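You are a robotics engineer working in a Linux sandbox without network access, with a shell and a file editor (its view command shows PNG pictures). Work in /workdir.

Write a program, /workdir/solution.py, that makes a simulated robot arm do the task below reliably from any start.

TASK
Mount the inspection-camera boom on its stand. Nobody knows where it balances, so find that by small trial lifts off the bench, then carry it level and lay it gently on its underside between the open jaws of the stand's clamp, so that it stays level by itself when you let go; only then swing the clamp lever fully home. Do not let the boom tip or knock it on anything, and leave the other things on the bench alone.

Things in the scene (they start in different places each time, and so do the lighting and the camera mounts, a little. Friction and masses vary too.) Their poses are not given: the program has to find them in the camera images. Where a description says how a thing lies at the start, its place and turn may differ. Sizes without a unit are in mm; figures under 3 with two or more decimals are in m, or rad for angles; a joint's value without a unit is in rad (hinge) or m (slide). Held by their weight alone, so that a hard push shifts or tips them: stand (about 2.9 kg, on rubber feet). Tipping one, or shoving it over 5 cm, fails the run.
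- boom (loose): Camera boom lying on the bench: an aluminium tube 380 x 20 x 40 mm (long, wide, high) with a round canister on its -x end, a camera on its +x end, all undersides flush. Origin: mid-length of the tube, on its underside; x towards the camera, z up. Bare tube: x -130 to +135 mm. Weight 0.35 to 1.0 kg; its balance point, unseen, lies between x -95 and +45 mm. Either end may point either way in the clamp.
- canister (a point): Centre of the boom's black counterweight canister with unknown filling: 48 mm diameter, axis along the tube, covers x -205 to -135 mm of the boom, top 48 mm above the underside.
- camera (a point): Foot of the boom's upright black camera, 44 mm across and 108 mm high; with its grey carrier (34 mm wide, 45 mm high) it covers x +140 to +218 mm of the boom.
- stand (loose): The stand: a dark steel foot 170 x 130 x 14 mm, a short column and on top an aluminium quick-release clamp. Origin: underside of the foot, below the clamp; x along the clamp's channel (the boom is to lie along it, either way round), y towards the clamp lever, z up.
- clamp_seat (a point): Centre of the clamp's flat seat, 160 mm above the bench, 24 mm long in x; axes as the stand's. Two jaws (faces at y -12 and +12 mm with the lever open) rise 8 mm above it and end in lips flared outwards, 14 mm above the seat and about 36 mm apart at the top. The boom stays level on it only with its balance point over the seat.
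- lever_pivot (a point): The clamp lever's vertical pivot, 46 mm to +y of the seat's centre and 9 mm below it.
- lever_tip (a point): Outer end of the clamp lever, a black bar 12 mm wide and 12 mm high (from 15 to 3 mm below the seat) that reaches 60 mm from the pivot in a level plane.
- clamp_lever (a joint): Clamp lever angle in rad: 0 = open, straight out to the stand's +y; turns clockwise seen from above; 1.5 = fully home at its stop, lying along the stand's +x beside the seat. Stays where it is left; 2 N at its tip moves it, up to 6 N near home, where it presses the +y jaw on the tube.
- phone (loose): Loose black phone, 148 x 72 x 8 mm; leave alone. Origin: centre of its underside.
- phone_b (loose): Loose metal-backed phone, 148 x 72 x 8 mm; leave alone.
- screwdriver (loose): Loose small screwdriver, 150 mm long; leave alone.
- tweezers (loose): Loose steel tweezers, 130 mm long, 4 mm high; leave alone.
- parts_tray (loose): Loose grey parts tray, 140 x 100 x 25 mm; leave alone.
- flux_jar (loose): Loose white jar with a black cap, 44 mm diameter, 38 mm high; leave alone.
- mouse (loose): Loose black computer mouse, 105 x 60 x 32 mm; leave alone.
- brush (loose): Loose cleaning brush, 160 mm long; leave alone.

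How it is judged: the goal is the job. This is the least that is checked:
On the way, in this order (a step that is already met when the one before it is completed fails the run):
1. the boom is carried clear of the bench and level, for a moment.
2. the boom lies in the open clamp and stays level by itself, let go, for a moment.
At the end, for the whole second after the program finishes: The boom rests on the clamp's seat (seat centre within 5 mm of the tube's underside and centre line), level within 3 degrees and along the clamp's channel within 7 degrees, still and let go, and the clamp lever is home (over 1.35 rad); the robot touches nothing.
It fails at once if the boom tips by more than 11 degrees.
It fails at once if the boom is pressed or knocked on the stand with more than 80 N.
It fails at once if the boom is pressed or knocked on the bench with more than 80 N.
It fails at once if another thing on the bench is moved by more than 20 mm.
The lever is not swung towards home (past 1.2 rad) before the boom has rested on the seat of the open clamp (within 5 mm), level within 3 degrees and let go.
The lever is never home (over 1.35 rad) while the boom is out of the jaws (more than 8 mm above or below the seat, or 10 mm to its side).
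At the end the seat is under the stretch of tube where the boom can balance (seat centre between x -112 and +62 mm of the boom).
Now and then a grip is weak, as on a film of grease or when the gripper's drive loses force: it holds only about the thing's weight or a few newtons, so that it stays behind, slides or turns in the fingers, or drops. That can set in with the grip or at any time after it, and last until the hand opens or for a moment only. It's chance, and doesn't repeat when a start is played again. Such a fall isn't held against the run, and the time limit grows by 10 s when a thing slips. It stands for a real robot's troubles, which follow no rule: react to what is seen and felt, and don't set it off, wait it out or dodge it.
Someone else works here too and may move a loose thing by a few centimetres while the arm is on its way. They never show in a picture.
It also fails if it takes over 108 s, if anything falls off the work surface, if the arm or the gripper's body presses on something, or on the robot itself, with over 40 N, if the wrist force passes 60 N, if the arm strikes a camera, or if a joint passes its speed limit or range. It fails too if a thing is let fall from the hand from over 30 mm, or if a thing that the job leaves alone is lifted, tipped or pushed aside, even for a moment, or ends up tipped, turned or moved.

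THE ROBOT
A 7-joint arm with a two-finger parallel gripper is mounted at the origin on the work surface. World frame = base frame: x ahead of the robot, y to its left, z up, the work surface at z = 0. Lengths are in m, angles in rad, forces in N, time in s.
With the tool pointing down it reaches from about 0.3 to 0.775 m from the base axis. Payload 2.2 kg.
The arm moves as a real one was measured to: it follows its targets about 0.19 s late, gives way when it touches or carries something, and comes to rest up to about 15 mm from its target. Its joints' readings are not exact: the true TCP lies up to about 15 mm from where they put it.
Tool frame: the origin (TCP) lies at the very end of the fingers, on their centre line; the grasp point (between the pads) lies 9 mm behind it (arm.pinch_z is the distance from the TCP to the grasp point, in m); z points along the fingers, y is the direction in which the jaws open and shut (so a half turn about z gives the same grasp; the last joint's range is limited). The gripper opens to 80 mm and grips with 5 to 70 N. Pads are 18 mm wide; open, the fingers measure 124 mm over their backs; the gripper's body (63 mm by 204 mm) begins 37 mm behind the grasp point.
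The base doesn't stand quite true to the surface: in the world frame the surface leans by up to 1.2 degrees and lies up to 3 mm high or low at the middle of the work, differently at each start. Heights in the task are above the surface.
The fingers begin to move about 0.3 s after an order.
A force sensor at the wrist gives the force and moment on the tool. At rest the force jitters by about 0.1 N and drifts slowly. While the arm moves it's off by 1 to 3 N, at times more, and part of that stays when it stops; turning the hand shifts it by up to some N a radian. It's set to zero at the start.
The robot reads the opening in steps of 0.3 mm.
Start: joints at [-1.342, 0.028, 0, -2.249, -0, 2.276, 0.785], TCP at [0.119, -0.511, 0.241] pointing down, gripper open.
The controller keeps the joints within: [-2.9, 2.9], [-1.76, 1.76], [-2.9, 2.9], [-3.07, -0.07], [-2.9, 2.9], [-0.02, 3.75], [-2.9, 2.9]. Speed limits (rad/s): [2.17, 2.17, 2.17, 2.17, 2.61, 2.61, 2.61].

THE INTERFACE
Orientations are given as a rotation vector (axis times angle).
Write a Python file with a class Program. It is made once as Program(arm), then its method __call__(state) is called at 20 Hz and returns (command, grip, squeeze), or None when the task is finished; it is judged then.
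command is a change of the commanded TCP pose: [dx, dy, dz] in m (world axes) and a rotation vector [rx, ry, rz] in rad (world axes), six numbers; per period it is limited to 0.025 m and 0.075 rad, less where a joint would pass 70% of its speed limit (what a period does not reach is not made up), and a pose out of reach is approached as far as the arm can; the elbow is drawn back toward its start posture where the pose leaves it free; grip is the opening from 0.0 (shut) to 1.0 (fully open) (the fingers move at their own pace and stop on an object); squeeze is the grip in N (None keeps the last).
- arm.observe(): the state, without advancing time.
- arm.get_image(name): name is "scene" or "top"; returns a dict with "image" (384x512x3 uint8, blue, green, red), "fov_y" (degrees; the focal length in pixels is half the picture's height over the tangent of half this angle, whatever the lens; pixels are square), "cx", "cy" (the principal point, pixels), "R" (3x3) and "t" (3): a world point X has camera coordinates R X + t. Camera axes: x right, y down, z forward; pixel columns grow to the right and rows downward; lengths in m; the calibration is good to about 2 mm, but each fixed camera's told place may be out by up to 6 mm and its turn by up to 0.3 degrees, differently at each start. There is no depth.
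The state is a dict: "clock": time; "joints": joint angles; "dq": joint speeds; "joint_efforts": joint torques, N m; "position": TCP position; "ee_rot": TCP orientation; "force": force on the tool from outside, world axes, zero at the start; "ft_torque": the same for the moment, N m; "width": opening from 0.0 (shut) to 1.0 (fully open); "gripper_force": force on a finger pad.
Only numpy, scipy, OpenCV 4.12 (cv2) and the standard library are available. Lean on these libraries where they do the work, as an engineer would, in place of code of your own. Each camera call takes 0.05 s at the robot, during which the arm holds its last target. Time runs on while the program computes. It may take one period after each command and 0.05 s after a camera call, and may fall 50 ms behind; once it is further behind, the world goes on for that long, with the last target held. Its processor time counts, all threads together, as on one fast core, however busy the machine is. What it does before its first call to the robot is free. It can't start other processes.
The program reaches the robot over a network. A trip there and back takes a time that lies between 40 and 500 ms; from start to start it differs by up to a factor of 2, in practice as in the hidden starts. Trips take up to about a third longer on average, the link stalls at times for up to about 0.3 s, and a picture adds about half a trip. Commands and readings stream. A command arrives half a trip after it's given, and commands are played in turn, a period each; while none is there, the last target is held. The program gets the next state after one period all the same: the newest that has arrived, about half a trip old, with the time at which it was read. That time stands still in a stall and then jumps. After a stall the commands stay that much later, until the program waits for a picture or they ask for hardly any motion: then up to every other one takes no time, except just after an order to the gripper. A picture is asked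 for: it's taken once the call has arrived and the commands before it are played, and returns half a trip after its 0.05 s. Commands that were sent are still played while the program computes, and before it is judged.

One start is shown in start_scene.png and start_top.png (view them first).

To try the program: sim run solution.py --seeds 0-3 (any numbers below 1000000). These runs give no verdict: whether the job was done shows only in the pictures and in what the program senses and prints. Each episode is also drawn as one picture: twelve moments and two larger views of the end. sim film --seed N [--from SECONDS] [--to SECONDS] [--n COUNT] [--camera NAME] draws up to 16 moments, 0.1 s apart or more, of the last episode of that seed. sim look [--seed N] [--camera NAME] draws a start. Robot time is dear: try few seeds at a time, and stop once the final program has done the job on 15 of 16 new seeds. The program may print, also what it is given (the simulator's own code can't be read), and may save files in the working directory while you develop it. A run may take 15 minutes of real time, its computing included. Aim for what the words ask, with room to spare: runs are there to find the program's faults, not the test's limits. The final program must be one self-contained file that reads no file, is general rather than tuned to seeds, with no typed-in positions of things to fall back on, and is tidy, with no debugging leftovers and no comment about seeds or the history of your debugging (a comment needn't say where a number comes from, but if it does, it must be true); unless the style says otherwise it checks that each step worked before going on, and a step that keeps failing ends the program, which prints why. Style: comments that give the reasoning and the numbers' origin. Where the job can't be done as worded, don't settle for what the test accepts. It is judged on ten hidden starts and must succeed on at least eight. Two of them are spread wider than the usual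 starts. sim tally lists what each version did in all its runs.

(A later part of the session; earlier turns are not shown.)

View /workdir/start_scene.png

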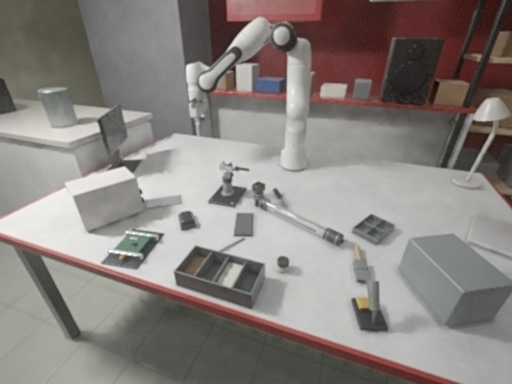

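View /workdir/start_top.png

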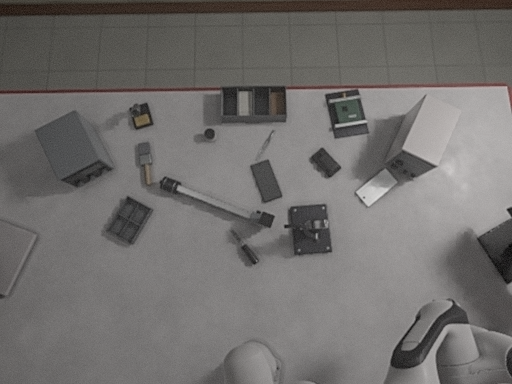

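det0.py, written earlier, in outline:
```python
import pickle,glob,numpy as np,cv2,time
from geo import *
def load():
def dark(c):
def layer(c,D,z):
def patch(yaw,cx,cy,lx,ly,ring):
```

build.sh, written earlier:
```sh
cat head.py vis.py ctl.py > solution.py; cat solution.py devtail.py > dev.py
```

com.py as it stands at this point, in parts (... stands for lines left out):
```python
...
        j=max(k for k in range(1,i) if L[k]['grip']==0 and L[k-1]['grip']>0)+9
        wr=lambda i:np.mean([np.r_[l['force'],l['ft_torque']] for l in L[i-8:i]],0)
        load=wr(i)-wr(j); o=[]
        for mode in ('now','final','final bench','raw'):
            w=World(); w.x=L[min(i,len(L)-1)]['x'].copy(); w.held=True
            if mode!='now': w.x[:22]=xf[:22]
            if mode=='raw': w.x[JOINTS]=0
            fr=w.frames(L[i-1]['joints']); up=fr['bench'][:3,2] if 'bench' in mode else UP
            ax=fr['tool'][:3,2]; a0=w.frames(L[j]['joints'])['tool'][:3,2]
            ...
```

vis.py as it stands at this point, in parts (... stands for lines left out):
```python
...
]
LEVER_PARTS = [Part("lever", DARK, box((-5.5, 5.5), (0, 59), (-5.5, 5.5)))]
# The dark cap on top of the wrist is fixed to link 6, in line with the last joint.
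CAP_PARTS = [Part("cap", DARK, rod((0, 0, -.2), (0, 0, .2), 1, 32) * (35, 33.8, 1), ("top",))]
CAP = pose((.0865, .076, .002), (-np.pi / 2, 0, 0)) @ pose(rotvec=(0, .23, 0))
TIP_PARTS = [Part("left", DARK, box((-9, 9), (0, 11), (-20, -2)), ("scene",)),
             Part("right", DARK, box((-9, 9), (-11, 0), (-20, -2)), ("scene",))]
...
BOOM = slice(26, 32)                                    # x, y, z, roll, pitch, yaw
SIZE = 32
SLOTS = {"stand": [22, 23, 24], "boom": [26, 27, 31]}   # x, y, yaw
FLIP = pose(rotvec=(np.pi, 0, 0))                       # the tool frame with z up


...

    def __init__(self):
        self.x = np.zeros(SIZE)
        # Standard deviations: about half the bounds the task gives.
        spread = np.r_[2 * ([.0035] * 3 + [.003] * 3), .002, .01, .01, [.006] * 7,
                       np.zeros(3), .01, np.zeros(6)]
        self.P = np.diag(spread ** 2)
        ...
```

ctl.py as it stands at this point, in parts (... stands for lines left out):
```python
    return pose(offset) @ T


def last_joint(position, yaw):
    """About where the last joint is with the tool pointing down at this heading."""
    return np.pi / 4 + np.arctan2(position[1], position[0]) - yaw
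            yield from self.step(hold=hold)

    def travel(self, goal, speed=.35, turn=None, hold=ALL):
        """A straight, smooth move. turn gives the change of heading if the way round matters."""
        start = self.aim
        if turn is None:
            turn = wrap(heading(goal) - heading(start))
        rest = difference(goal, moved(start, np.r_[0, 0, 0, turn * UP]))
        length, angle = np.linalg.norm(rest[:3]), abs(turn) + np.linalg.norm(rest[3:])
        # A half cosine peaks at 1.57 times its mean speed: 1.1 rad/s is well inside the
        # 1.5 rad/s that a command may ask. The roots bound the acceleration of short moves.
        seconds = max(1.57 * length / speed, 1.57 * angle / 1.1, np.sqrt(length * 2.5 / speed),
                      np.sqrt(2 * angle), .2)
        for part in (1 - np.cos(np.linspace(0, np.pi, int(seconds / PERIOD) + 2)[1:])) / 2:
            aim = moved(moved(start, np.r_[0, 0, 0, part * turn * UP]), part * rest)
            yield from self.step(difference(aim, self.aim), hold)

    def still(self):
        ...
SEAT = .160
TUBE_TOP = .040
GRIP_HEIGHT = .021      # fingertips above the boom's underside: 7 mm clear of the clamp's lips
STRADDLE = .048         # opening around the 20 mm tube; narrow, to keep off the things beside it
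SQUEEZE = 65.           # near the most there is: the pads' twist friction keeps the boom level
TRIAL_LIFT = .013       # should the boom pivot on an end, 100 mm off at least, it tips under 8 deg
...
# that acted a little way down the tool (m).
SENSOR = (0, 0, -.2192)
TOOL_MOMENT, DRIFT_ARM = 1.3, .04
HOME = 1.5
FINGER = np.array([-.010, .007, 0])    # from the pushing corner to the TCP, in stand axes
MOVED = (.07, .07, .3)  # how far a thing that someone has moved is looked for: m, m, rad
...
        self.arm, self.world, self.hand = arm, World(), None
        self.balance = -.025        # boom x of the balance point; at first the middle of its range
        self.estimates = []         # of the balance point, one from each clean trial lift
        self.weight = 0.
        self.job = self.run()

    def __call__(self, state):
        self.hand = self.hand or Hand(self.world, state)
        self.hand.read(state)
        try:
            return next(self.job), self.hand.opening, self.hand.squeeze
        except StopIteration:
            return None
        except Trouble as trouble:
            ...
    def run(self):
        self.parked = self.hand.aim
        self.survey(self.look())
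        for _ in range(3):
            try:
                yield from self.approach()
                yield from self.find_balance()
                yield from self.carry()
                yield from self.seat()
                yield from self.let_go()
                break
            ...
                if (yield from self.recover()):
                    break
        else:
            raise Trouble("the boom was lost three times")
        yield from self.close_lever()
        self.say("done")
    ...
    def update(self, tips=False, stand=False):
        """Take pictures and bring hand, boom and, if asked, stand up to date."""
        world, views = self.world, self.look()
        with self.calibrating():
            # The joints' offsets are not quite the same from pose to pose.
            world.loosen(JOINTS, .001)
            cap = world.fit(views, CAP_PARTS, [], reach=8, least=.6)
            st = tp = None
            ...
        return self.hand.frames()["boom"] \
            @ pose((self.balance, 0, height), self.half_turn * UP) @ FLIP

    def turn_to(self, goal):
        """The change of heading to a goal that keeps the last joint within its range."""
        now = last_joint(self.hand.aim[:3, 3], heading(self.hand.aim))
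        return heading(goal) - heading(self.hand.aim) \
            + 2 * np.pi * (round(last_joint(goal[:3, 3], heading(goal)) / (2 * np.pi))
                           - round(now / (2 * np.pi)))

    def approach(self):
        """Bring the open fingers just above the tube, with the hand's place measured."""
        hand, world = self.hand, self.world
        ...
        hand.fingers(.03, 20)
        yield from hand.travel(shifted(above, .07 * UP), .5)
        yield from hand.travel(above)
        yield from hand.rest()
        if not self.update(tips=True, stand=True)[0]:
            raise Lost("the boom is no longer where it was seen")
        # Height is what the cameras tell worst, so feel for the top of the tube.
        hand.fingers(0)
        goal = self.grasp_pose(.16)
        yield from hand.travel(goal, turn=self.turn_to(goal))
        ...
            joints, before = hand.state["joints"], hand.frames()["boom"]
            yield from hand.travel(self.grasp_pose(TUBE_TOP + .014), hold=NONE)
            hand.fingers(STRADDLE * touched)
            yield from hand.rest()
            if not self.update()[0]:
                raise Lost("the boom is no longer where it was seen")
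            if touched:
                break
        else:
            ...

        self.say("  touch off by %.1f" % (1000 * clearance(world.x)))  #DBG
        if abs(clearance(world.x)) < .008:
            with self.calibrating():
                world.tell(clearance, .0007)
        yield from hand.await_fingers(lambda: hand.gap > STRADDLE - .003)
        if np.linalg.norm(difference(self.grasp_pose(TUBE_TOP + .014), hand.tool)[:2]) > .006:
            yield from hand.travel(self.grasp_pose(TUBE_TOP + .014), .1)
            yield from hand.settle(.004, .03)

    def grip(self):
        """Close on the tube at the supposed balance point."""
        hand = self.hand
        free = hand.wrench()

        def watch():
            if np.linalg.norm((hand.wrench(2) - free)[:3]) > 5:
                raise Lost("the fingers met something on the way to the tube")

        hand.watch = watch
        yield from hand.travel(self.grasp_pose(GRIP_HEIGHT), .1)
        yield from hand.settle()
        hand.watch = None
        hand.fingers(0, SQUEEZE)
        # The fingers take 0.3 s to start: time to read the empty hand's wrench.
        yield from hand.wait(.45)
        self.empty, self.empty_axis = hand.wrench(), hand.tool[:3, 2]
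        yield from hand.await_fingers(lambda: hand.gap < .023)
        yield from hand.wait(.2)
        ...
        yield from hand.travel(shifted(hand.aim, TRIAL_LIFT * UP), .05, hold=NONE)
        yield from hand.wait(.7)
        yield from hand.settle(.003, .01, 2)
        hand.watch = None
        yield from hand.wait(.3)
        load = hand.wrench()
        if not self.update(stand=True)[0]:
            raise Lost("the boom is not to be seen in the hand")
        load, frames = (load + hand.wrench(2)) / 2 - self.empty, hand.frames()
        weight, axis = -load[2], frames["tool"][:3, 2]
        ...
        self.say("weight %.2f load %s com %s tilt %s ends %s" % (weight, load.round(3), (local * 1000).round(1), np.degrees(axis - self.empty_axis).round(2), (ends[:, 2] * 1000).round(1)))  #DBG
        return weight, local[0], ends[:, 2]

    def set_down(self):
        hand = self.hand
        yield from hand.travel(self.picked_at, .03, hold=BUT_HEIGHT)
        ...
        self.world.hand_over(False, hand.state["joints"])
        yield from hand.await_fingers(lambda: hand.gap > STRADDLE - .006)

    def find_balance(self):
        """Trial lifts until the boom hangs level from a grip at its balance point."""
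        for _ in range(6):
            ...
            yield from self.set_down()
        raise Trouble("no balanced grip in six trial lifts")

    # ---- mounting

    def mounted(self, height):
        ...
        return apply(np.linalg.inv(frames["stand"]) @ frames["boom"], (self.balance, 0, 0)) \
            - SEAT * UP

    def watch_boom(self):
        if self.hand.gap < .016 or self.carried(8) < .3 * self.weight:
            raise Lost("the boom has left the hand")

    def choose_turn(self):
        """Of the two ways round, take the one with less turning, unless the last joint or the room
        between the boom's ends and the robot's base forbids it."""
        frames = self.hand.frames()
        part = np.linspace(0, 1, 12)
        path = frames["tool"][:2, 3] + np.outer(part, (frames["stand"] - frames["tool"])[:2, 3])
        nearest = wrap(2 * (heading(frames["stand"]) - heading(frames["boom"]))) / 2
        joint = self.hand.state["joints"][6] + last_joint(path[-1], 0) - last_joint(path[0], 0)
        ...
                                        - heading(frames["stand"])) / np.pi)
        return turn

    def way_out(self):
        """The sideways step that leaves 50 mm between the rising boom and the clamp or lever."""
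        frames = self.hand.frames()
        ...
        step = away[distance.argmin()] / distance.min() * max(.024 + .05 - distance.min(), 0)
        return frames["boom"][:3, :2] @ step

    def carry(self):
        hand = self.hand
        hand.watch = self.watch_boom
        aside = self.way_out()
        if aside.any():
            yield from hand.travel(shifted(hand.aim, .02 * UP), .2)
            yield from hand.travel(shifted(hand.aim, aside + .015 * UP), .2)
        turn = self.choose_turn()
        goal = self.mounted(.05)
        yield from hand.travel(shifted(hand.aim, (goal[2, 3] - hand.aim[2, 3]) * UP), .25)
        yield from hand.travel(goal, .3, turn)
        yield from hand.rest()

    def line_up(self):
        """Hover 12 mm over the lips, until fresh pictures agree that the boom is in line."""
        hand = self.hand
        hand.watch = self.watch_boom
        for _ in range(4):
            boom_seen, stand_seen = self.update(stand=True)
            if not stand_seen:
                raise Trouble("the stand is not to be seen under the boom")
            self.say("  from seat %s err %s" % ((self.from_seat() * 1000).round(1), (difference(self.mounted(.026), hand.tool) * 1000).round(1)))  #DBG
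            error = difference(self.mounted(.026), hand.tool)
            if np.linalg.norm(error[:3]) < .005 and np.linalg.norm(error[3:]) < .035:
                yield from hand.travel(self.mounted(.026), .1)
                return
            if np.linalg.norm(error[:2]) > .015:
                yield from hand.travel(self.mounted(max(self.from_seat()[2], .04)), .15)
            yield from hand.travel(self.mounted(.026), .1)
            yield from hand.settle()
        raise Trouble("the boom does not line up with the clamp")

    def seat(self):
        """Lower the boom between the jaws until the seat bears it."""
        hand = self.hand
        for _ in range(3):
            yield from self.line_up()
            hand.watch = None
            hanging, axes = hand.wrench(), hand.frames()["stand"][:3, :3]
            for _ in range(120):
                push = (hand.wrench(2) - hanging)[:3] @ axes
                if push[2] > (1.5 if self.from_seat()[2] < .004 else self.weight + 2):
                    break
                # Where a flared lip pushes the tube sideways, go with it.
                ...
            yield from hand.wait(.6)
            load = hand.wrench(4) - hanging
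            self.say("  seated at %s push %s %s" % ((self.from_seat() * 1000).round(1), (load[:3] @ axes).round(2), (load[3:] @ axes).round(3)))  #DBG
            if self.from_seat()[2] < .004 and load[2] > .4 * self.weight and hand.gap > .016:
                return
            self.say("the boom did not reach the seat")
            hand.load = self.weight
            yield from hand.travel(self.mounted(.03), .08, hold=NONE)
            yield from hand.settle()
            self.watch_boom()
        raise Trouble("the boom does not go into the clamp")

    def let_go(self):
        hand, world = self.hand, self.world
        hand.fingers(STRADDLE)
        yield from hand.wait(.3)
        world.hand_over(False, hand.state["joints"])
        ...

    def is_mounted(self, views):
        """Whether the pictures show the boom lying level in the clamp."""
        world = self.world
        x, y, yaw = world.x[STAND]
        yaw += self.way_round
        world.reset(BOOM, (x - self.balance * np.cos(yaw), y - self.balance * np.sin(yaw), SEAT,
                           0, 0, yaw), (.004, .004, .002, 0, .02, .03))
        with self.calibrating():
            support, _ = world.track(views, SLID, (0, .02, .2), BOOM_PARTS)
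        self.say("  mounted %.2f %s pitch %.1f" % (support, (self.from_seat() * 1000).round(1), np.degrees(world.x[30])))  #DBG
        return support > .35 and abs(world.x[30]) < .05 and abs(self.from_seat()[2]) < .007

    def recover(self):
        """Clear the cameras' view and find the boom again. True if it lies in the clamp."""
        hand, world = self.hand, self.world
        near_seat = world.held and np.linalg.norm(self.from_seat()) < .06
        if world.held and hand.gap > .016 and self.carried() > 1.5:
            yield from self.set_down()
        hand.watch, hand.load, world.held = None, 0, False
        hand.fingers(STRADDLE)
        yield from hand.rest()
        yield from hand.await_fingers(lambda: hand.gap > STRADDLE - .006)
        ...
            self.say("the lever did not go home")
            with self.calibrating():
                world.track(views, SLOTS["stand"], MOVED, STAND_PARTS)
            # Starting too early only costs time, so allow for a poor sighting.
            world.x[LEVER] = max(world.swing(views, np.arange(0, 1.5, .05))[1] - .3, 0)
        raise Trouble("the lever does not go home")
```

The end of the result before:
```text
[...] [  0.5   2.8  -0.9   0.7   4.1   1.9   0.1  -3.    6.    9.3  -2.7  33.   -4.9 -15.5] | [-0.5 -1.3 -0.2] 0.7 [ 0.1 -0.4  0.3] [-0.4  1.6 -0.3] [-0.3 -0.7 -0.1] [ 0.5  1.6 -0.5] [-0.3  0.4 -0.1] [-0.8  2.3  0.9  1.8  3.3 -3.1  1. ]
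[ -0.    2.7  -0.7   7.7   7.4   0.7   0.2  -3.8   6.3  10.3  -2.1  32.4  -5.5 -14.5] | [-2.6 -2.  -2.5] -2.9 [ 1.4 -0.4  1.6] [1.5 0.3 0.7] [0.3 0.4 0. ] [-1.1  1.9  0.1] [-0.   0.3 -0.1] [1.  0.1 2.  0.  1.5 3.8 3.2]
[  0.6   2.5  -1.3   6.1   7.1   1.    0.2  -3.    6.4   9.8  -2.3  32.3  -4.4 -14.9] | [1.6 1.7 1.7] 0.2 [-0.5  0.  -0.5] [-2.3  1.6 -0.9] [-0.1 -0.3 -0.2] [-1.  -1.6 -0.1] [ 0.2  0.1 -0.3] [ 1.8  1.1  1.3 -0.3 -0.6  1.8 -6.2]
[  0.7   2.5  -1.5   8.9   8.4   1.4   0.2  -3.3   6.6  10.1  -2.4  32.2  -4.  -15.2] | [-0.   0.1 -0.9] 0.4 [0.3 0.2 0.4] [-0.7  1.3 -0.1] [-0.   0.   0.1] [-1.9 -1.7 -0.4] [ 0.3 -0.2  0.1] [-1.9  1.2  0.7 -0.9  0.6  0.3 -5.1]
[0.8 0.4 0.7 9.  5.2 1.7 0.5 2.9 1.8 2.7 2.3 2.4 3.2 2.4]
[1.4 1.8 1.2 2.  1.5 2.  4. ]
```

```bash
cd /workdir; sed -i "s/for mode in ('now','final','final bench','raw')/for mode in ('now','fix','fix bench')/; s/if mode=='raw': w.x\[JOINTS\]=0/if 'fix' in mode: w.x[JOINTS]=np.array([-3,6.5,10,-2.4,32,-4.5,-15])*1e-3/" com.py; python3 com.py 0 | cut -c1-85
cat > h.py <<'E'
from det0 import *
d=load()[0]
t,s=d['top'][0],d['scene'][0]
cv2.imwrite('z.png',np.vstack([cv2.resize(t['image'][80:230,20:490],None,fx=4,fy=4,interpolation=2),cv2.resize(s['image'][150:330,40:510],None,fx=4,fy=4,interpolation=2)]))
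E
python3 h.py
```

View /workdir/z.png

```text
0561_224.pkl [-54.2   1. ] [-51.3   3. ] [-52.7  -0.3] [ 0.7 -0.6 16.7] [  4.5  -0.3 
0561_224.pkl [-51.    1.5] [-47.8   3.9] [-49.2   0.6] [ 0.7 -0.6 16.7] [  4.5  -0.3 
0561_604.pkl [-59.6  -1.5] [-61.2  -4.3] [-58.7  -1.9] [ 0.3 15.7 -4.8] [-3.2  2.6  9
0561_604.pkl [-60.   -1.8] [-61.4  -4.4] [-58.9  -2. ] [ 0.3 15.7 -4.8] [-3.2  2.6  9
42481_69.pkl [-11.3  -0.9] [-14.2  -3. ] [-12.6  -1.9] [3.  6.5 6.2] [ 4.9  1.2  3.6 
42481_69.pkl [-10.5   1. ] [-13.4  -1.2] [-11.8  -0.2] [3.  6.5 6.2] [ 4.9  1.2  3.6 
2483_334.pkl [-60.    0.4] [-58.8   3.6] [-61.8  -0.4] [-1.1 19.5 12.5] [-3.2  7.2  8
2483_334.pkl [-57.7  -0.6] [-56.5   2.6] [-59.6  -1.3] [-1.1 19.5 12.5] [-3.2  7.2  8
2483_480.pkl [-25.9   3.7] [-26.7   0.8] [-23.7  -1.6] [ -2.8   7.7 -16. ] [ 2.6  0.7
2484_688.pkl [-70.9   0. ] [-68.8   2.6] [-67.2   0. ] [ 1.4  0.9 14.1] [ -3.4   4.9 
2484_688.pkl [-68.2   0.5] [-66.2   3.3] [-64.6   0.7] [ 1.4  0.9 14.1] [ -3.4   4.9 
3742_422.pkl [-19.6  -0.1] [-22.9  -1.9] [-23.9  -1.5] [-0.7 -1.   5.1] [-0.8  7.8  8
3742_422.pkl [-22.1   2. ] [-25.3   0.3] [-26.4   0.7] [-0.7 -1.   5.1] [-0.8  7.8  8
43743_61.pkl [-42.4   0.4] [-46.9   1.3] [-43.5  -0.6] [ 1.2 15.3 -9.5] [ 2.4  4.9  7
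43743_61.pkl [-42.    1.6] [-46.4   2.3] [-43.    0.4] [ 1.2 15.3 -9.5] [ 2.4  4.9  7
3743_615.pkl [-50.6  -2.6] [-52.1  -4.9] [-53.6  -1.2] [-1.1 -4.2 18.1] [ 3.8  5.2  7
3743_615.pkl [-54.3  -1.9] [-55.7  -3.6] [-57.3   0.1] [-1.1 -4.2 18.1] [ 3.8  5.2  7
3743_881.pkl [-50.5  -5.3] [-53.1  -5.4] [-50.1  -4.8] [ 1.3 12.1  7.4] [-2.   4.7  7
3743_881.pkl [-50.7  -2.1] [-53.2  -2. ] [-50.2  -1.4] [ 1.3 12.1  7.4] [-2.   4.7  7
[2.  3.2 1.6]
```

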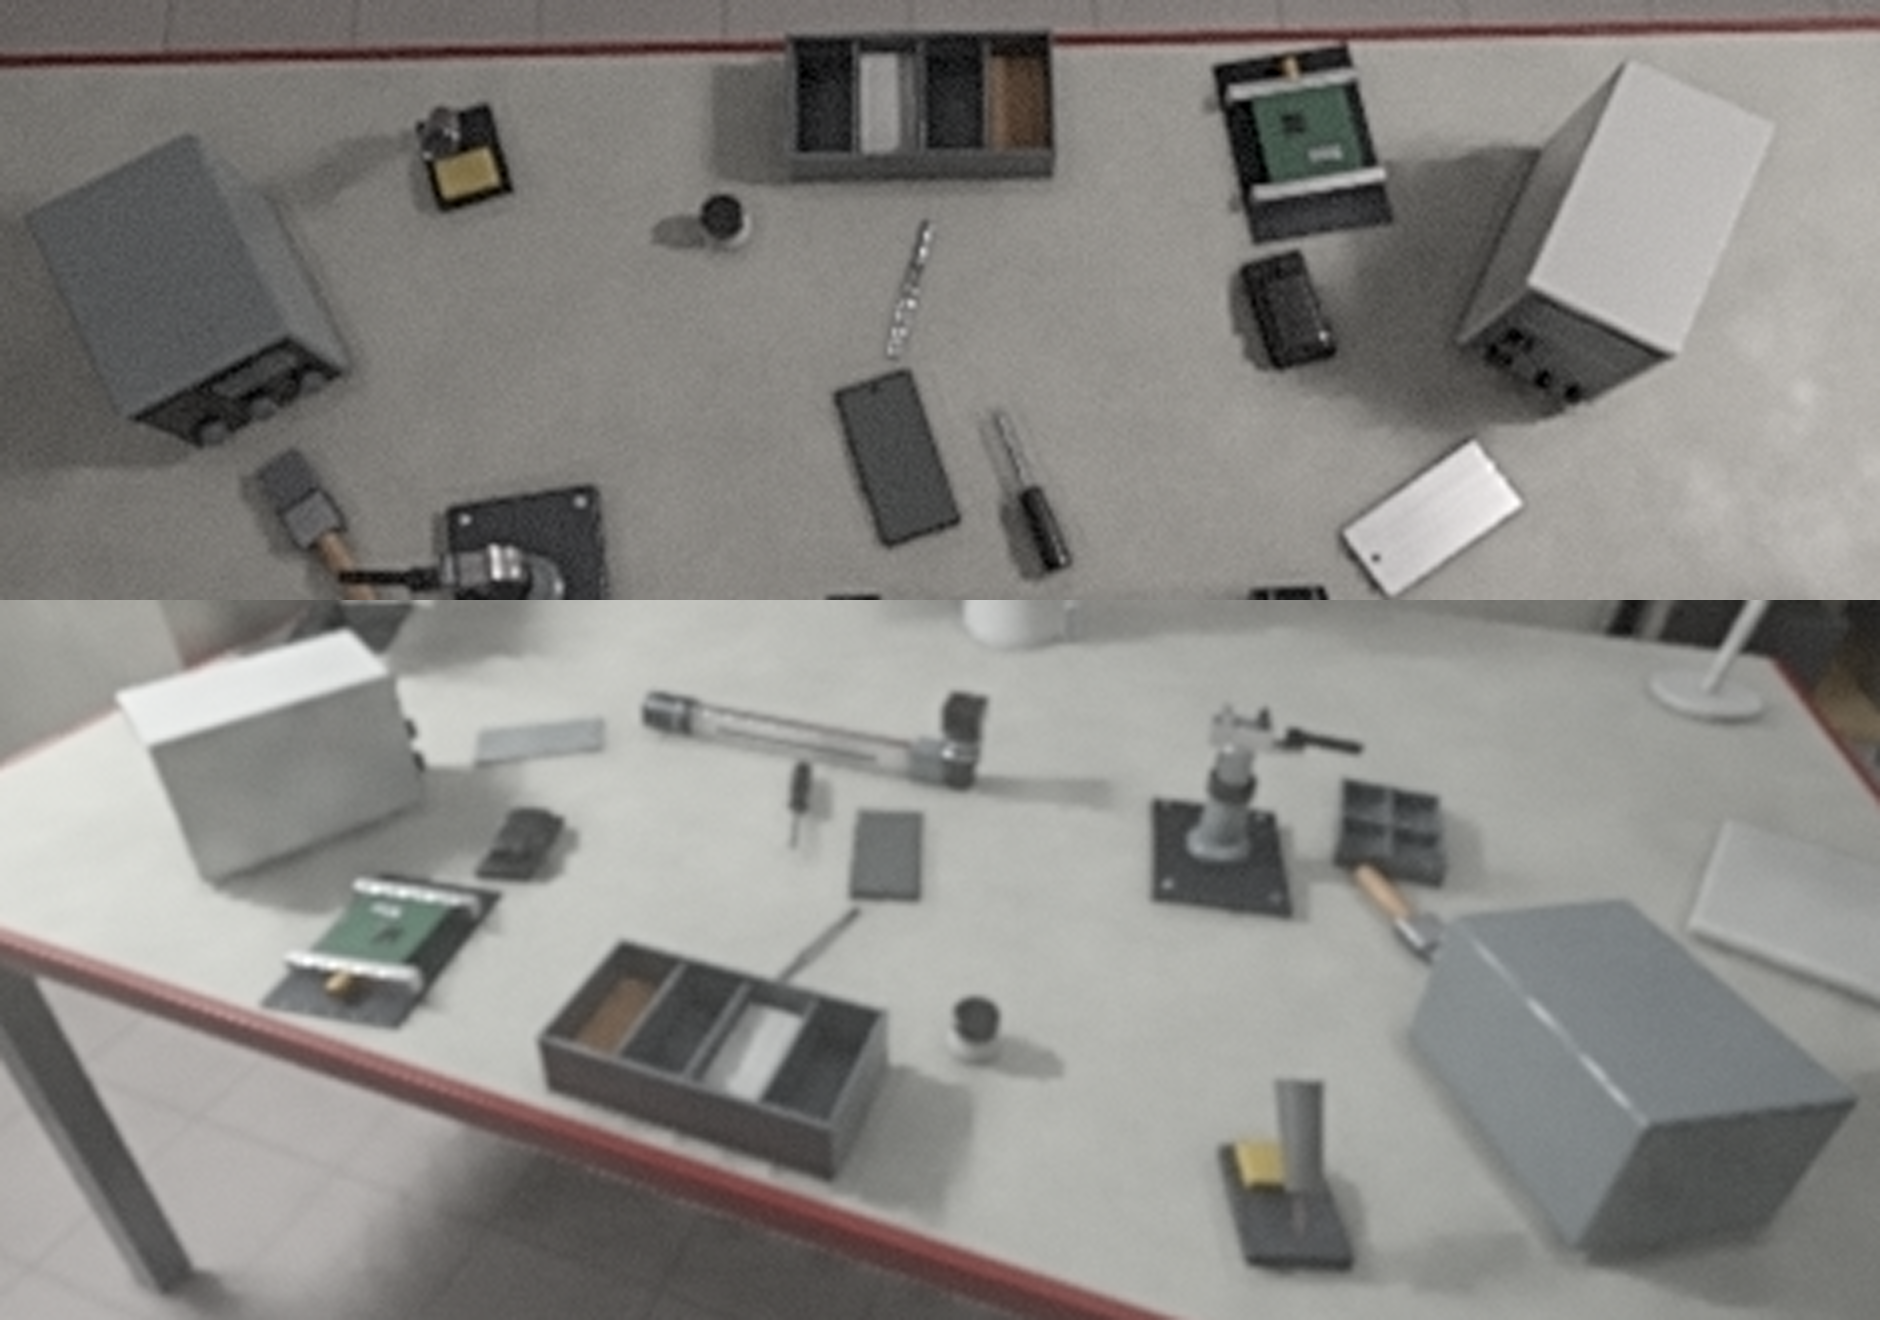

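```bash
cd /workdir; python3 - <<'E'
s=open('vis.py').read()
def rep(a,b):
    global s
    assert a in s,a
    s=s.replace(a,b)
rep("(35, 33.8, 1)","(35.2, 33.85, 1)"); rep("pose((.0865, .076, .002), (-np.pi / 2, 0, 0)) @ pose(rotvec=(0, .23, 0))","pose((.087, .0747, 0), (-np.pi / 2, 0, 0)) @ pose(rotvec=(0, .235, 0))")
rep('''        # Standard deviations: about half the bounds the task gives.
''','''        self.x[JOINTS] = USUAL_OFFSETS
        # Standard deviations: for cameras and bench, about half the bounds the task gives.
''');rep("[.006] * 7","[.005] * 7")
rep("FLIP = pose(","""# This arm's joints read off by much the same at every start (rad, from a fit over logged
# pictures). That is only the first guess: the offsets are measured afresh in each run.
USUAL_OFFSETS = (-.003, .0065, .010, -.0025, .032, -.0045, -.015)
FLIP = pose(""")
open('vis.py','w').write(s)

s=open('ctl.py').read()
rep('''def last_joint(''','''def sweep(start, goal, part):
    """Points on the way from start to goal, along an arc about the base to keep away from it."""
    a, b = complex(*start[:2]), complex(*goal[:2])
    flat = (abs(a) + part * (abs(b) - abs(a))) * np.exp(1j * (np.angle(a) + part * np.angle(b / a)))
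    return np.c_[flat.real, flat.imag, start[2] + part * (goal[2] - start[2])]


def last_joint(''')
rep('"""A straight, smooth move.','"""A smooth move.')
rep('''        length, angle = np.linalg.norm(rest[:3]), abs(turn) + np.linalg.norm(rest[3:])
''','''        legs = np.diff(sweep(start[:3, 3], goal[:3, 3], np.linspace(0, 1, 6)), axis=0)
        length, angle = np.linalg.norm(legs, axis=1).sum(), abs(turn) + np.linalg.norm(rest[3:])
''')
rep('''        for part in (1 - np.cos(np.linspace(0, np.pi, int(seconds / PERIOD) + 2)[1:])) / 2:
            aim = moved(moved(start, np.r_[0, 0, 0, part * turn * UP]), part * rest)
''','''        parts = (1 - np.cos(np.linspace(0, np.pi, int(seconds / PERIOD) + 2)[1:])) / 2
        for part, position in zip(parts, sweep(start[:3, 3], goal[:3, 3], parts)):
            aim = pose(rotvec=part * rest[3:]) @ pose(rotvec=part * turn * UP) @ start
            aim[:3, 3] = position
''')
rep('''path = frames["tool"][:2, 3] + np.outer(part, (frames["stand"] - frames["tool"])[:2, 3])''','''path = sweep(frames["tool"][:3, 3], frames["stand"][:3, 3], part)[:, :2]''')
rep('''                yield from self.find_balance()
                yield from self.carry()
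''','''                yield from self.pick_up()
                yield from self.carry()
''')
rep('''        self.weight = 0.
''','''        self.weight = 0.
        self.measured = False       # whether the hand's place has been measured
        self.way_round = 0.         # of the boom in the clamp
''')
a=s.index("    def approach(self)"); b=s.index("    def grip(self)")
s=s[:a]+'''    def see_boom(self, **more):
        if not self.update(**more)[0]:
            raise Lost("the boom is not where it should be")

    def hover(self):
        """Stop just above the tube, until a fresh picture agrees: someone may have moved it."""
        hand = self.hand
        for _ in range(3):
            yield from hand.travel(self.grasp_pose(HOVER))
            yield from hand.settle(.003, .03)
            self.see_boom()
            if np.linalg.norm(difference(self.grasp_pose(HOVER), hand.tool)[:2]) < .006:
                return
        raise Trouble("the hand does not get above the tube")

    def show_hand(self, spot):
        """Stop above the boom with the jaws side-on to the scene camera, so that it sees both
        fingertips. At this height the hand's body clears the stand whichever way it is turned."""
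        hand = self.hand
        sight = self.eye - spot
        facing = np.arctan2(sight[1], sight[0])
        facing += np.clip(wrap(heading(self.grasp_pose(0)) - facing), -.3, .3)
        above = pose(spot + SEAT * UP, facing * UP) @ FLIP
        hand.fingers(.03, 20)
        yield from hand.travel(shifted(above, .07 * UP), .5)
        yield from hand.travel(above)
        yield from hand.rest()
        self.see_boom(tips=True, stand=True)

    def touch_tube(self):
        """Height is what the cameras tell worst: feel for the tube's top with shut fingers."""
        hand, world = self.hand, self.world
        free = hand.wrench()[2]
        touched = yield from hand.creep(-.013 * UP, HOVER - TUBE_TOP + .016,
                                        lambda: hand.wrench(2)[2] > free + 2, BUT_HEIGHT)
        joints = hand.state["joints"]

        def clearance(x):
            frames = world.frames(joints, x=x)
            return (np.linalg.inv(frames["boom"]) @ frames["tool"])[2, 3] - TUBE_TOP

        self.say("  touch off by %.1f" % (1000 * clearance(world.x)))  #DBG
        if not touched or abs(clearance(world.x)) > .009:
            raise Lost("the tube's top is not under the fingers")
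        with self.calibrating():
            world.tell(clearance, .0008)

    def approach(self):
        """Bring the open fingers just above the tube, with the hand's place measured."""
        hand = self.hand
        frames = hand.frames()
        spot = apply(frames["boom"], (self.balance, 0, 0))
        channel = wrap(2 * heading(frames["stand"])) / 2

        def effort(half_turn):
            yaw = wrap(heading(frames["boom"]) + half_turn)
            return abs(yaw - channel) + 10 * max(abs(last_joint(spot, yaw)) - 2.5, 0)

        self.half_turn = min((0, np.pi), key=effort)
        if not self.measured:
            yield from self.show_hand(spot)
            hand.fingers(0)
        goal = self.grasp_pose(SEAT if not self.measured else SEAT + .07)
        yield from hand.travel(goal, .5, self.turn_to(goal))
        yield from self.hover()
        if not self.measured:
            yield from self.touch_tube()
            self.measured = True
            hand.fingers(STRADDLE)
            yield from self.hover()
        yield from hand.await_fingers(lambda: hand.gap > STRADDLE - .003)

'''+s[b:]
rep('''    def turn_to(self, goal):
        """The change of heading to a goal that keeps the last joint within its range."""
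        now = last_joint(self.hand.aim[:3, 3], heading(self.hand.aim))
        return heading(goal) - heading(self.hand.aim) \\
            + 2 * np.pi * (round(last_joint(goal[:3, 3], heading(goal)) / (2 * np.pi))
                           - round(now / (2 * np.pi)))
''','''    def turn_to(self, goal):
        """The change of heading to a goal that keeps the last joint within its range."""
        now, then = (last_joint(T[:3, 3], 0) - wrap(last_joint(T[:3, 3], heading(T)))
                     for T in (self.hand.aim, goal))
        return then - now
''')
rep("STRADDLE = .048","HOVER = .054            # and before they go down around the tube\nSTRADDLE = .048")
rep("self.empty, self.empty_axis = hand.wrench(), hand.tool[:3, 2]",'self.empty, self.empty_joints = hand.wrench(), hand.state["joints"]')
a=s.index('        if not self.update(stand=True)[0]:\n            raise Lost("the boom is not to be seen in the hand")'); b=s.index("    def set_down")
s=s[:a]+'''        self.see_boom(stand=True)
        load, frames = .75 * load + .25 * hand.wrench(2) - self.empty, hand.frames()
        # Gravity is square to the bench; it is the robot's base that leans.
        up, axis, weight = frames["bench"][:3, 2], frames["tool"][:3, 2], -load[2]
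        leaned = axis - self.world.frames(self.empty_joints)["tool"][:3, 2]
        moment = load[3:] - TOOL_MOMENT * np.cross(up, leaned) \\
            - DRIFT_ARM * np.cross(axis, load[:3] + weight * up)
        # The weight's line of action, followed down to the tube.
        plumb = apply(frames["tool"], SENSOR) + np.cross(moment, up) / max(weight, 1) \\
            + SENSOR[2] * up
        local = apply(np.linalg.inv(frames["boom"]), plumb)
        ends = apply(np.linalg.inv(frames["bench"]) @ frames["boom"], [(-.2, 0, 0), (.21, 0, 0)])
        self.say("weight %.2f com %s ends %s pad %.0f" % (weight, (local * 1000).round(1), (ends[:, 2] * 1000).round(1), hand.state["gripper_force"]))  #DBG
        return weight, local[0], ends[:, 2]

'''+s[b:]
rep('''        hand = self.hand
        yield from hand.travel(self.picked_at, .03, hold=BUT_HEIGHT)
''','''        hand = self.hand
        if hand.aim[2, 3] > self.picked_at[2, 3] + .03:
            yield from hand.travel(shifted(self.picked_at, .025 * UP), .25)
        yield from hand.travel(self.picked_at, .03, hold=BUT_HEIGHT)
''')
a=s.index("    def find_balance"); b=s.index("    # ---- mounting")
s=s[:a]+'''    def firm(self):
        return self.hand.state["gripper_force"] > SQUEEZE / 2

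    def balanced(self):
        """Judge a trial lift, and move the supposed balance point accordingly. True if the boom
        hangs level from a firm grip at a balance point that two lifts agree on."""
        weight, x, ends = yield from self.trial_lift()
        frames = self.hand.frames()
        held_at, _, height = (np.linalg.inv(frames["boom"]) @ frames["tool"])[:3, 3]
        # The lightest boom weighs 3.4 N.
        if weight < 2.5 or height > GRIP_HEIGHT + .006 or not self.firm():
            self.say("the grip is weak")
            return False
        if ends.min() < .003:
            # The bench bore a share of the moment, so the balance point is further that way.
            self.say("one end stayed on the bench")
            if len(self.estimates) < 2:
                self.balance = np.clip(x + .01 * np.sign(ends[0] - ends[1]), -.1, .05)
            return False
        self.say("%.1f N, balance at %.0f mm, held at %.0f mm" % (weight, 1000 * x, 1000 * held_at))
        # Repeated lifts scatter by about 2 mm, and the weight, which scales the offset, by 5%.
        self.estimates.append((x, 1 / (.002 ** 2 + (.05 * (x - held_at)) ** 2)))
        values, weights = zip(*self.estimates[-3:])
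        self.weight, self.balance = weight, np.clip(np.average(values, weights=weights), -.1, .05)
        return len(values) > 1 and abs(self.balance - held_at) < .004 \\
            and abs(x - self.balance) < .005 and abs(ends[0] - ends[1]) < .014

    def way_out(self):
        """The sideways step that leaves 50 mm between the rising boom and the clamp or lever."""
        frames = self.hand.frames()
        overhang = np.r_[apply(frames["lever"], np.linspace((0, 0, 0), (0, .06, 0), 4)),
                         apply(frames["stand"], [(0, -.03, SEAT), (-.045, 0, SEAT)])]
        points = apply(np.linalg.inv(frames["boom"]), overhang)[:, :2]
        away = np.clip(points, (-.21, 0), (.22, 0)) - points
        distance = np.linalg.norm(away, axis=1)
        step = away[distance.argmin()] / distance.min() * max(.024 + .05 - distance.min(), 0)
        return frames["boom"][:3, :2] @ step

    def watch_boom(self):
        if self.hand.gap < .016:
            raise Lost("the boom has left the hand")

    def pick_up(self):
        """Trial lifts until the grip is balanced, then up to above the clamp's height."""
        hand = self.hand
        for _ in range(7):
            yield from self.grip()
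            if (yield from self.balanced()):
                hand.watch, aside = self.watch_boom, self.way_out()
                if aside.any():
                    yield from hand.travel(shifted(hand.aim, .02 * UP), .2)
                    yield from hand.travel(shifted(hand.aim, aside + .015 * UP), .2)
                rise = self.mounted(CARRY)[2, 3] - hand.aim[2, 3]
                yield from hand.travel(shifted(hand.aim, rise * UP), .25)
                if self.firm() or aside.any():
                    return
                self.say("the grip has gone weak")
            yield from self.set_down()
            hand.watch = None
        raise Trouble("no firm, balanced grip in seven trial lifts")

'''+s[b:]
a=s.index("    def watch_boom",s.index("# ---- mounting")); b=s.index("    def choose_turn"); s=s[:a]+s[b:]
a=s.index("    def way_out",s.index("# ---- mounting")); b=s.index("    def seat(")
s=s[:a]+'''    def carry(self):
        turn = self.choose_turn()
        yield from self.hand.travel(self.mounted(CARRY), .3, turn)
        yield from self.hand.rest()

    def line_up(self):
        """Hover 12 mm over the lips, until fresh pictures agree that the boom is in line. Should
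        it have slid or turned in the fingers, the hand makes up for that."""
        hand = self.hand
        hand.watch = self.watch_boom
        for _ in range(5):
            seen = self.update(stand=True)
            self.watch_boom()
            if not all(seen):
                yield from hand.wait(.3)
                continue
            self.say("  from seat %s err %s" % ((self.from_seat() * 1000).round(1), (difference(self.mounted(.026), hand.tool) * 1000).round(1)))  #DBG
            error = difference(self.mounted(.026), hand.tool)
            if np.linalg.norm(error[:2]) > .015:
                yield from hand.travel(self.mounted(max(self.from_seat()[2], .04)), .15)
            yield from hand.travel(self.mounted(.026), .1)
            if np.linalg.norm(error[:3]) < .005 and np.linalg.norm(error[3:]) < .035:
                return
            yield from hand.settle()
        raise Trouble("the pictures do not show the boom in line with the clamp")

'''+s[b:]
rep("HOME = 1.5","CARRY = .055            # the boom's height above the seat on its way there\nHOME = 1.5")
rep("(1.5 if self.from_seat()[2] < .004 else","(1.5 if self.from_seat()[2] < .005 else")
rep('''            if self.from_seat()[2] < .004 and load[2] > .4 * self.weight and hand.gap > .016:
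                return
''','''            self.watch_boom()
            # On the lips the tube would be 8 mm up or more; the seat reaches 12 mm either way.
            along, _, height = self.from_seat()
            if height < .006 and abs(along) < .006 and load[2] > .4 * self.weight:
                return
''')
rep('''            yield from hand.settle()
            self.watch_boom()
''','''            yield from hand.settle()
''')
rep('''        world = self.world
        x, y, yaw = world.x[STAND]
        yaw += self.way_round
        world.reset(BOOM, (x - self.balance * np.cos(yaw), y - self.balance * np.sin(yaw), SEAT,
                           0, 0, yaw), (.004, .004, .002, 0, .02, .03))
        with self.calibrating():
            support, _ = world.track(views, SLID, (0, .02, .2), BOOM_PARTS)
''','''        world = self.world

        def suppose_mounted():
            x, y, yaw = world.x[STAND] + (0, 0, self.way_round)
            world.reset(BOOM, (x - self.balance * np.cos(yaw), y - self.balance * np.sin(yaw), SEAT,
                               0, 0, yaw), (.004, .004, .002, 0, .02, .03))

        with self.calibrating():
            suppose_mounted()       # so that the edges of the stand that it hides are left out
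            world.track(views, SLOTS["stand"], MOVED, STAND_PARTS)
            suppose_mounted()
            support, _ = world.track(views, SLID, (0, .02, .2), BOOM_PARTS)
''')
rep('''            with self.calibrating():
                world.track(views, SLOTS["stand"], MOVED, STAND_PARTS)
            # Starting''','''            # Starting''')
rep("near_seat = world.held and np.linalg.norm(self.from_seat()) < .06","near_seat = np.linalg.norm(self.from_seat()) < .07")
rep('''        if world.held and hand.gap > .016 and self.carried() > 1.5:
            yield from self.set_down()
        hand.watch, hand.load, world.held = None, 0, False
''','''        hand.watch = None
        if world.held and hand.gap > .016:
            yield from self.set_down()
        hand.load, world.held = 0, False
''')
rep('''        yield from hand.rest()
        yield from hand.await_fingers(lambda: hand.gap > STRADDLE - .006)
        hand.stay()
        yield from hand.travel(shifted(hand.aim, max(.3 - hand.aim[2, 3], 0) * UP))
''','''        yield from hand.travel(shifted(hand.aim, max(.27 - hand.aim[2, 3], .02) * UP))
''')
rep("        for _ in range(3):\n            try:","        for _ in range(4):\n            try:"); rep("lost three times","lost four times")
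open('ctl.py','w').write(s)
E
sh build.sh; sim run dev.py --seeds 11-14 | grep -v "gap \|N, bal"
```

```text
seed 11: ran (68.38 s, 2.5 s of it while the program computed)
  peaks (forces smoothed over 0.04 s; joint_speed as a share of its limit): {'wrist_N': 8.34, 'joint_speed': 0.42}
  printed:
    logs/r2146276_793.pkl
      1.0 s  stand at [ 0.589  0.187 -0.218], match 0.97
      1.0 s  boom at [ 0.394 -0.17   0.602], match 0.73
      8.0 s    cap 0.98 tips 0.9288933 boom 0.70 False stand (0.97, False)  B [ 400.  -169.6    0.     0.     0.   602.8]
     12.4 s    cap 0.99 tips None boom 0.65 False stand None  B [ 400.5 -169.2    0.     0.     0.   602.8]
     14.4 s    touch off by -0.1
     17.1 s    cap 0.98 tips None boom 0.64 False stand None  B [ 400.7 -169.2    0.     0.     0.   602.6]
     23.9 s    cap 0.99 tips None boom 0.68 False stand (0.97, False)  B [ 25.1   0.  -21.7  -0.2  -3.5   0.3]
     23.9 s  weight 6.17 com [-22.3  -2.   21.8] ends [12.5 14.8] pad 65
     32.6 s    cap 0.99 tips None boom 0.68 False stand (0.97, False)  B [ 23.1  -0.  -21.6   0.4  -2.   -0.2]
     32.6 s  weight 5.93 com [-21.9   0.4  21.6] ends [12.1 14. ] pad 65
     39.0 s    cap 0.99 tips None boom 0.71 False stand (0.97, False)  B [ 23.1  -0.1 -21.9   0.1   0.8  -0.6]
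     39.0 s    from seat [-4.   3.6 53.6] err [  2.8  -4.5 -27.6  -4.  -18.8  -8.3]
     41.9 s    cap 1.00 tips None boom 0.74 False stand (0.97, False)  B [ 23.6  -0.1 -21.9  -0.6   2.6  -0.8]
     41.9 s    from seat [-0.1 -1.4 26.6] err [ 0.3  1.2 -0.6  6.6 -1.1  1.1]
     46.3 s    seated at [ 1.  -0.2  1.8] push [ 0.06 -0.47  5.41] [-0.116 -0.007 -0.001]
     50.1 s    mounted 0.71 [ 0.3 -0.4  1.2] pitch 0.1
     63.1 s  lever aim 1.98 reached 1.53 force 6.2
     66.6 s  lever (np.float32(1.9081855), np.float64(1.56))
     66.6 s    mounted 0.73 [ 0.4 -2.2  0.4] pitch -0.1
     66.6 s  done
seed 12: ran (68.48 s, 2.81 s of it while the program computed)
  peaks (forces smoothed over 0.04 s; joint_speed as a share of its limit): {'wrist_N': 7.0, 'joint_speed': 0.54}
  printed:
    logs/r2146275_863.pkl
      0.8 s  stand at [ 0.428 -0.082 -0.236], match 0.93
      0.8 s  boom at [0.524 0.311 4.865], match 0.72
      7.8 s    cap 0.94 tips 0.61146444 boom 0.67 False stand (0.91, False)  B [ 523.9  309.7    0.     0.     0.  4865.5]
     14.2 s    cap 1.00 tips None boom 0.68 False stand None  B [ 523.4  309.7    0.     0.     0.  4865.8]
     16.5 s    touch off by -0.7
     18.9 s    cap 1.00 tips None boom 0.68 False stand None  B [ 523.5  309.8    0.     0.     0.  4866. ]
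     25.5 s    cap 1.00 tips None boom 0.75 False stand (0.91, False)  B [-2.4800e+01 -0.0000e+00 -2.1600e+01 -2.0000e-01  2.4000e+00  3.1415e+03]
     25.5 s  weight 4.47 com [27.9  6.5 21.8] ends [14.4 12. ] pad 65
     34.7 s    cap 1.00 tips None boom 0.77 False stand (0.91, False)  B [ 3.0000e+01 -0.0000e+00 -2.0800e+01 -2.0000e-01 -2.1000e+00  3.1415e+03]
     34.7 s  weight 4.50 com [31.9  3.8 20.7] ends [13.6 13.9] pad 65
     40.1 s    cap 0.99 tips None boom 0.79 False stand (0.85, False)  B [ 3.0600e+01 -1.0000e-01 -2.1200e+01  1.0000e-01 -5.6000e+00  3.1419e+03]
     40.1 s    from seat [-2.3  3.9 57.4] err [  1.4  -3.9 -31.3 -38.2 -16.2  -9.8]
     42.7 s    cap 1.00 tips None boom 0.78 False stand (0.87, False)  B [ 3.0600e+01 -1.0000e-01 -2.1100e+01  5.0000e-01 -6.6000e+00  3.1419e+03]
     42.7 s    from seat [ 0.8  1.6 26.7] err [-1.2 -1.2 -0.7 -8.4  0.   4.3]
     46.9 s    seated at [ 1.9 -1.2  0.5] push [ 0.97 -0.17  3.62] [ 0.065 -0.12   0.015]
     50.4 s    mounted 0.76 [ 1.8 -1.   0.8] pitch -0.5
     63.9 s  lever aim 1.93 reached 1.53 force 6.0
     66.8 s  lever (np.float32(1.685442), np.float64(1.4000000000000001))
     66.8 s    mounted 0.79 [ 2.2 -2.9  0.4] pitch -0.7
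     66.8 s  done
seed 13: ran (79.42 s, 2.8 s of it while the program computed)
  peaks (forces smoothed over 0.04 s; joint_speed as a share of its limit): {'wrist_N': 8.38, 'joint_speed': 0.45}; upsets: ['boom was moved 32 mm at 4.4 s']
  printed:
    logs/r2146276_95.pkl
      0.9 s  stand at [ 0.462 -0.124 -0.297], match 0.91
      0.9 s  boom at [0.47  0.123 5.423], match 0.62
      7.4 s    cap 0.98 tips 0.9178897 boom 0.60 True stand (0.93, False)  B [ 453.8   95.2    0.     0.     0.  5422.8]
     13.1 s    cap 0.99 tips None boom 0.61 False stand None  B [ 453.5   95.1    0.     0.     0.  5423. ]
     15.3 s    touch off by 0.3
     18.2 s    cap 0.99 tips None boom 0.61 False stand None  B [ 453.9   95.3    0.     0.     0.  5422.6]
     24.9 s    cap 0.99 tips None boom 0.61 True stand (0.94, False)  B [ 24.7  -0.  -35.1   0.1   0.3  -0.2]
     24.9 s  weight 2.95 com [-28.8  14.2  35. ] ends [-0.9  0.8] pad 40
     24.9 s  the grip is weak
     33.3 s    cap 0.99 tips None boom 0.69 False stand (0.93, False)  B [ 26.6  -0.1 -21.4   0.6  -2.5  -0.6]
     33.3 s  weight 6.11 com [ 2.   4.7 21.3] ends [11.9 13.3] pad 65
     42.7 s    cap 0.99 tips None boom 0.73 False stand (0.93, False)  B [ -1.    0.  -20.6  -0.2  -1.3  -0.1]
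     42.7 s  weight 6.08 com [ 2.2  2.9 20.5] ends [12.5 15.1] pad 65
     48.9 s    cap 0.98 tips None boom 0.91 False stand (0.95, False)  B [ -1.3   0.  -20.8  -0.1  -1.2  -0.5]
     48.9 s    from seat [ 3.9  5.2 55.3] err [ -5.1  -3.  -29.3 -26.4  14.3  -9.6]
     52.6 s    cap 0.98 tips None boom 0.90 False stand (0.96, False)  B [ -1.4   0.  -20.9   0.2  -1.7  -0.4]
     52.6 s    from seat [-0.3  0.3 26.7] err [ 0.2 -0.3 -0.8 -0.8  0.4  0.9]
     56.8 s    seated at [ 1.4 -0.5  0.8] push [ 0.65 -0.42  5.53] [-0.027 -0.064 -0.003]
     60.7 s    mounted 0.87 [ 1.4 -0.6  0.7] pitch -0.1
     73.9 s  lever aim 1.95 reached 1.51 force 6.0
     77.7 s  lever (np.float32(1.6177227), np.float64(1.36))
     77.7 s    mounted 0.88 [ 1.9 -1.8  0.5] pitch -0.2
     77.7 s  done
seed 14: ran (73.23 s, 2.15 s of it while the program computed)
  peaks (forces smoothed over 0.04 s; joint_speed as a share of its limit): {'wrist_N': 8.43, 'joint_speed': 0.56}
  printed:
    logs/r2146275_583.pkl
      0.9 s  stand at [ 0.522  0.249 -0.268], match 0.96
      0.9 s  boom at [ 0.515 -0.216  4.439], match 0.74
      8.0 s    cap 0.98 tips 0.93950963 boom 0.72 False stand (0.97, False)  B [ 517.3 -218.7    0.     0.     0.  4439.6]
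     13.4 s    cap 0.99 tips None boom 0.73 False stand None  B [ 517.  -218.8    0.     0.     0.  4439.5]
     15.2 s    touch off by -0.4
     17.9 s    cap 0.99 tips None boom 0.74 False stand None  B [ 517.  -219.     0.     0.     0.  4439.4]
     24.6 s    cap 0.99 tips None boom 0.79 False stand (0.96, False)  B [-2.5300e+01  0.0000e+00 -2.1300e+01 -3.0000e-01  2.6000e+00  3.1416e+03]
     24.6 s  weight 5.05 com [28.6  3.7 21.5] ends [14.  11.8] pad 65
     34.6 s    cap 0.99 tips None boom 0.77 False stand (0.96, False)  B [ 2.9000e+01 -0.0000e+00 -2.0800e+01 -2.0000e-01  3.7000e+00  3.1413e+03]
     34.6 s  weight 5.62 com [27.7 -0.7 20.9] ends [14.3 14.2] pad 65
     41.1 s    cap 0.99 tips None boom 0.81 False stand (0.94, False)  B [ 2.9500e+01 -0.0000e+00 -2.1000e+01 -2.0000e-01  3.8000e+00  3.1411e+03]
     41.1 s    from seat [-10.6  -5.   58.2] err [ 11.4   1.9 -32.1  -3.1 -24.2  -9.2]
     46.7 s    cap 0.99 tips None boom 0.82 False stand (0.9, False)  B [ 2.970e+01 -0.000e+00 -2.100e+01 -3.000e-01  2.400e+00  3.141e+03]
     46.7 s    from seat [ 1.2  1.2 24.4] err [-1.6 -0.9  1.6  0.2 -1.6  2.7]
     50.8 s    seated at [0.6 0.1 1. ] push [-0.62 -0.61  6.69] [-0.089  0.214 -0.005]
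     54.7 s    mounted 0.71 [0.4 0.9 1.3] pitch -0.3
     68.2 s  lever aim 1.98 reached 1.52 force 6.1
     71.5 s  lever (np.float32(1.934556), np.float64(1.52))
     71.5 s    mounted 0.69 [ 0.5 -1.8  0.2] pitch -0.0
     71.5 s  done
seed 11 drawn, picture: /workdir/pics/film_36_11.png
seed 12 drawn, picture: /workdir/pics/film_36_12.png
seed 13 drawn, picture: /workdir/pics/film_36_13.png
seed 14 drawn, picture: /workdir/pics/film_36_14.png
4 run
```

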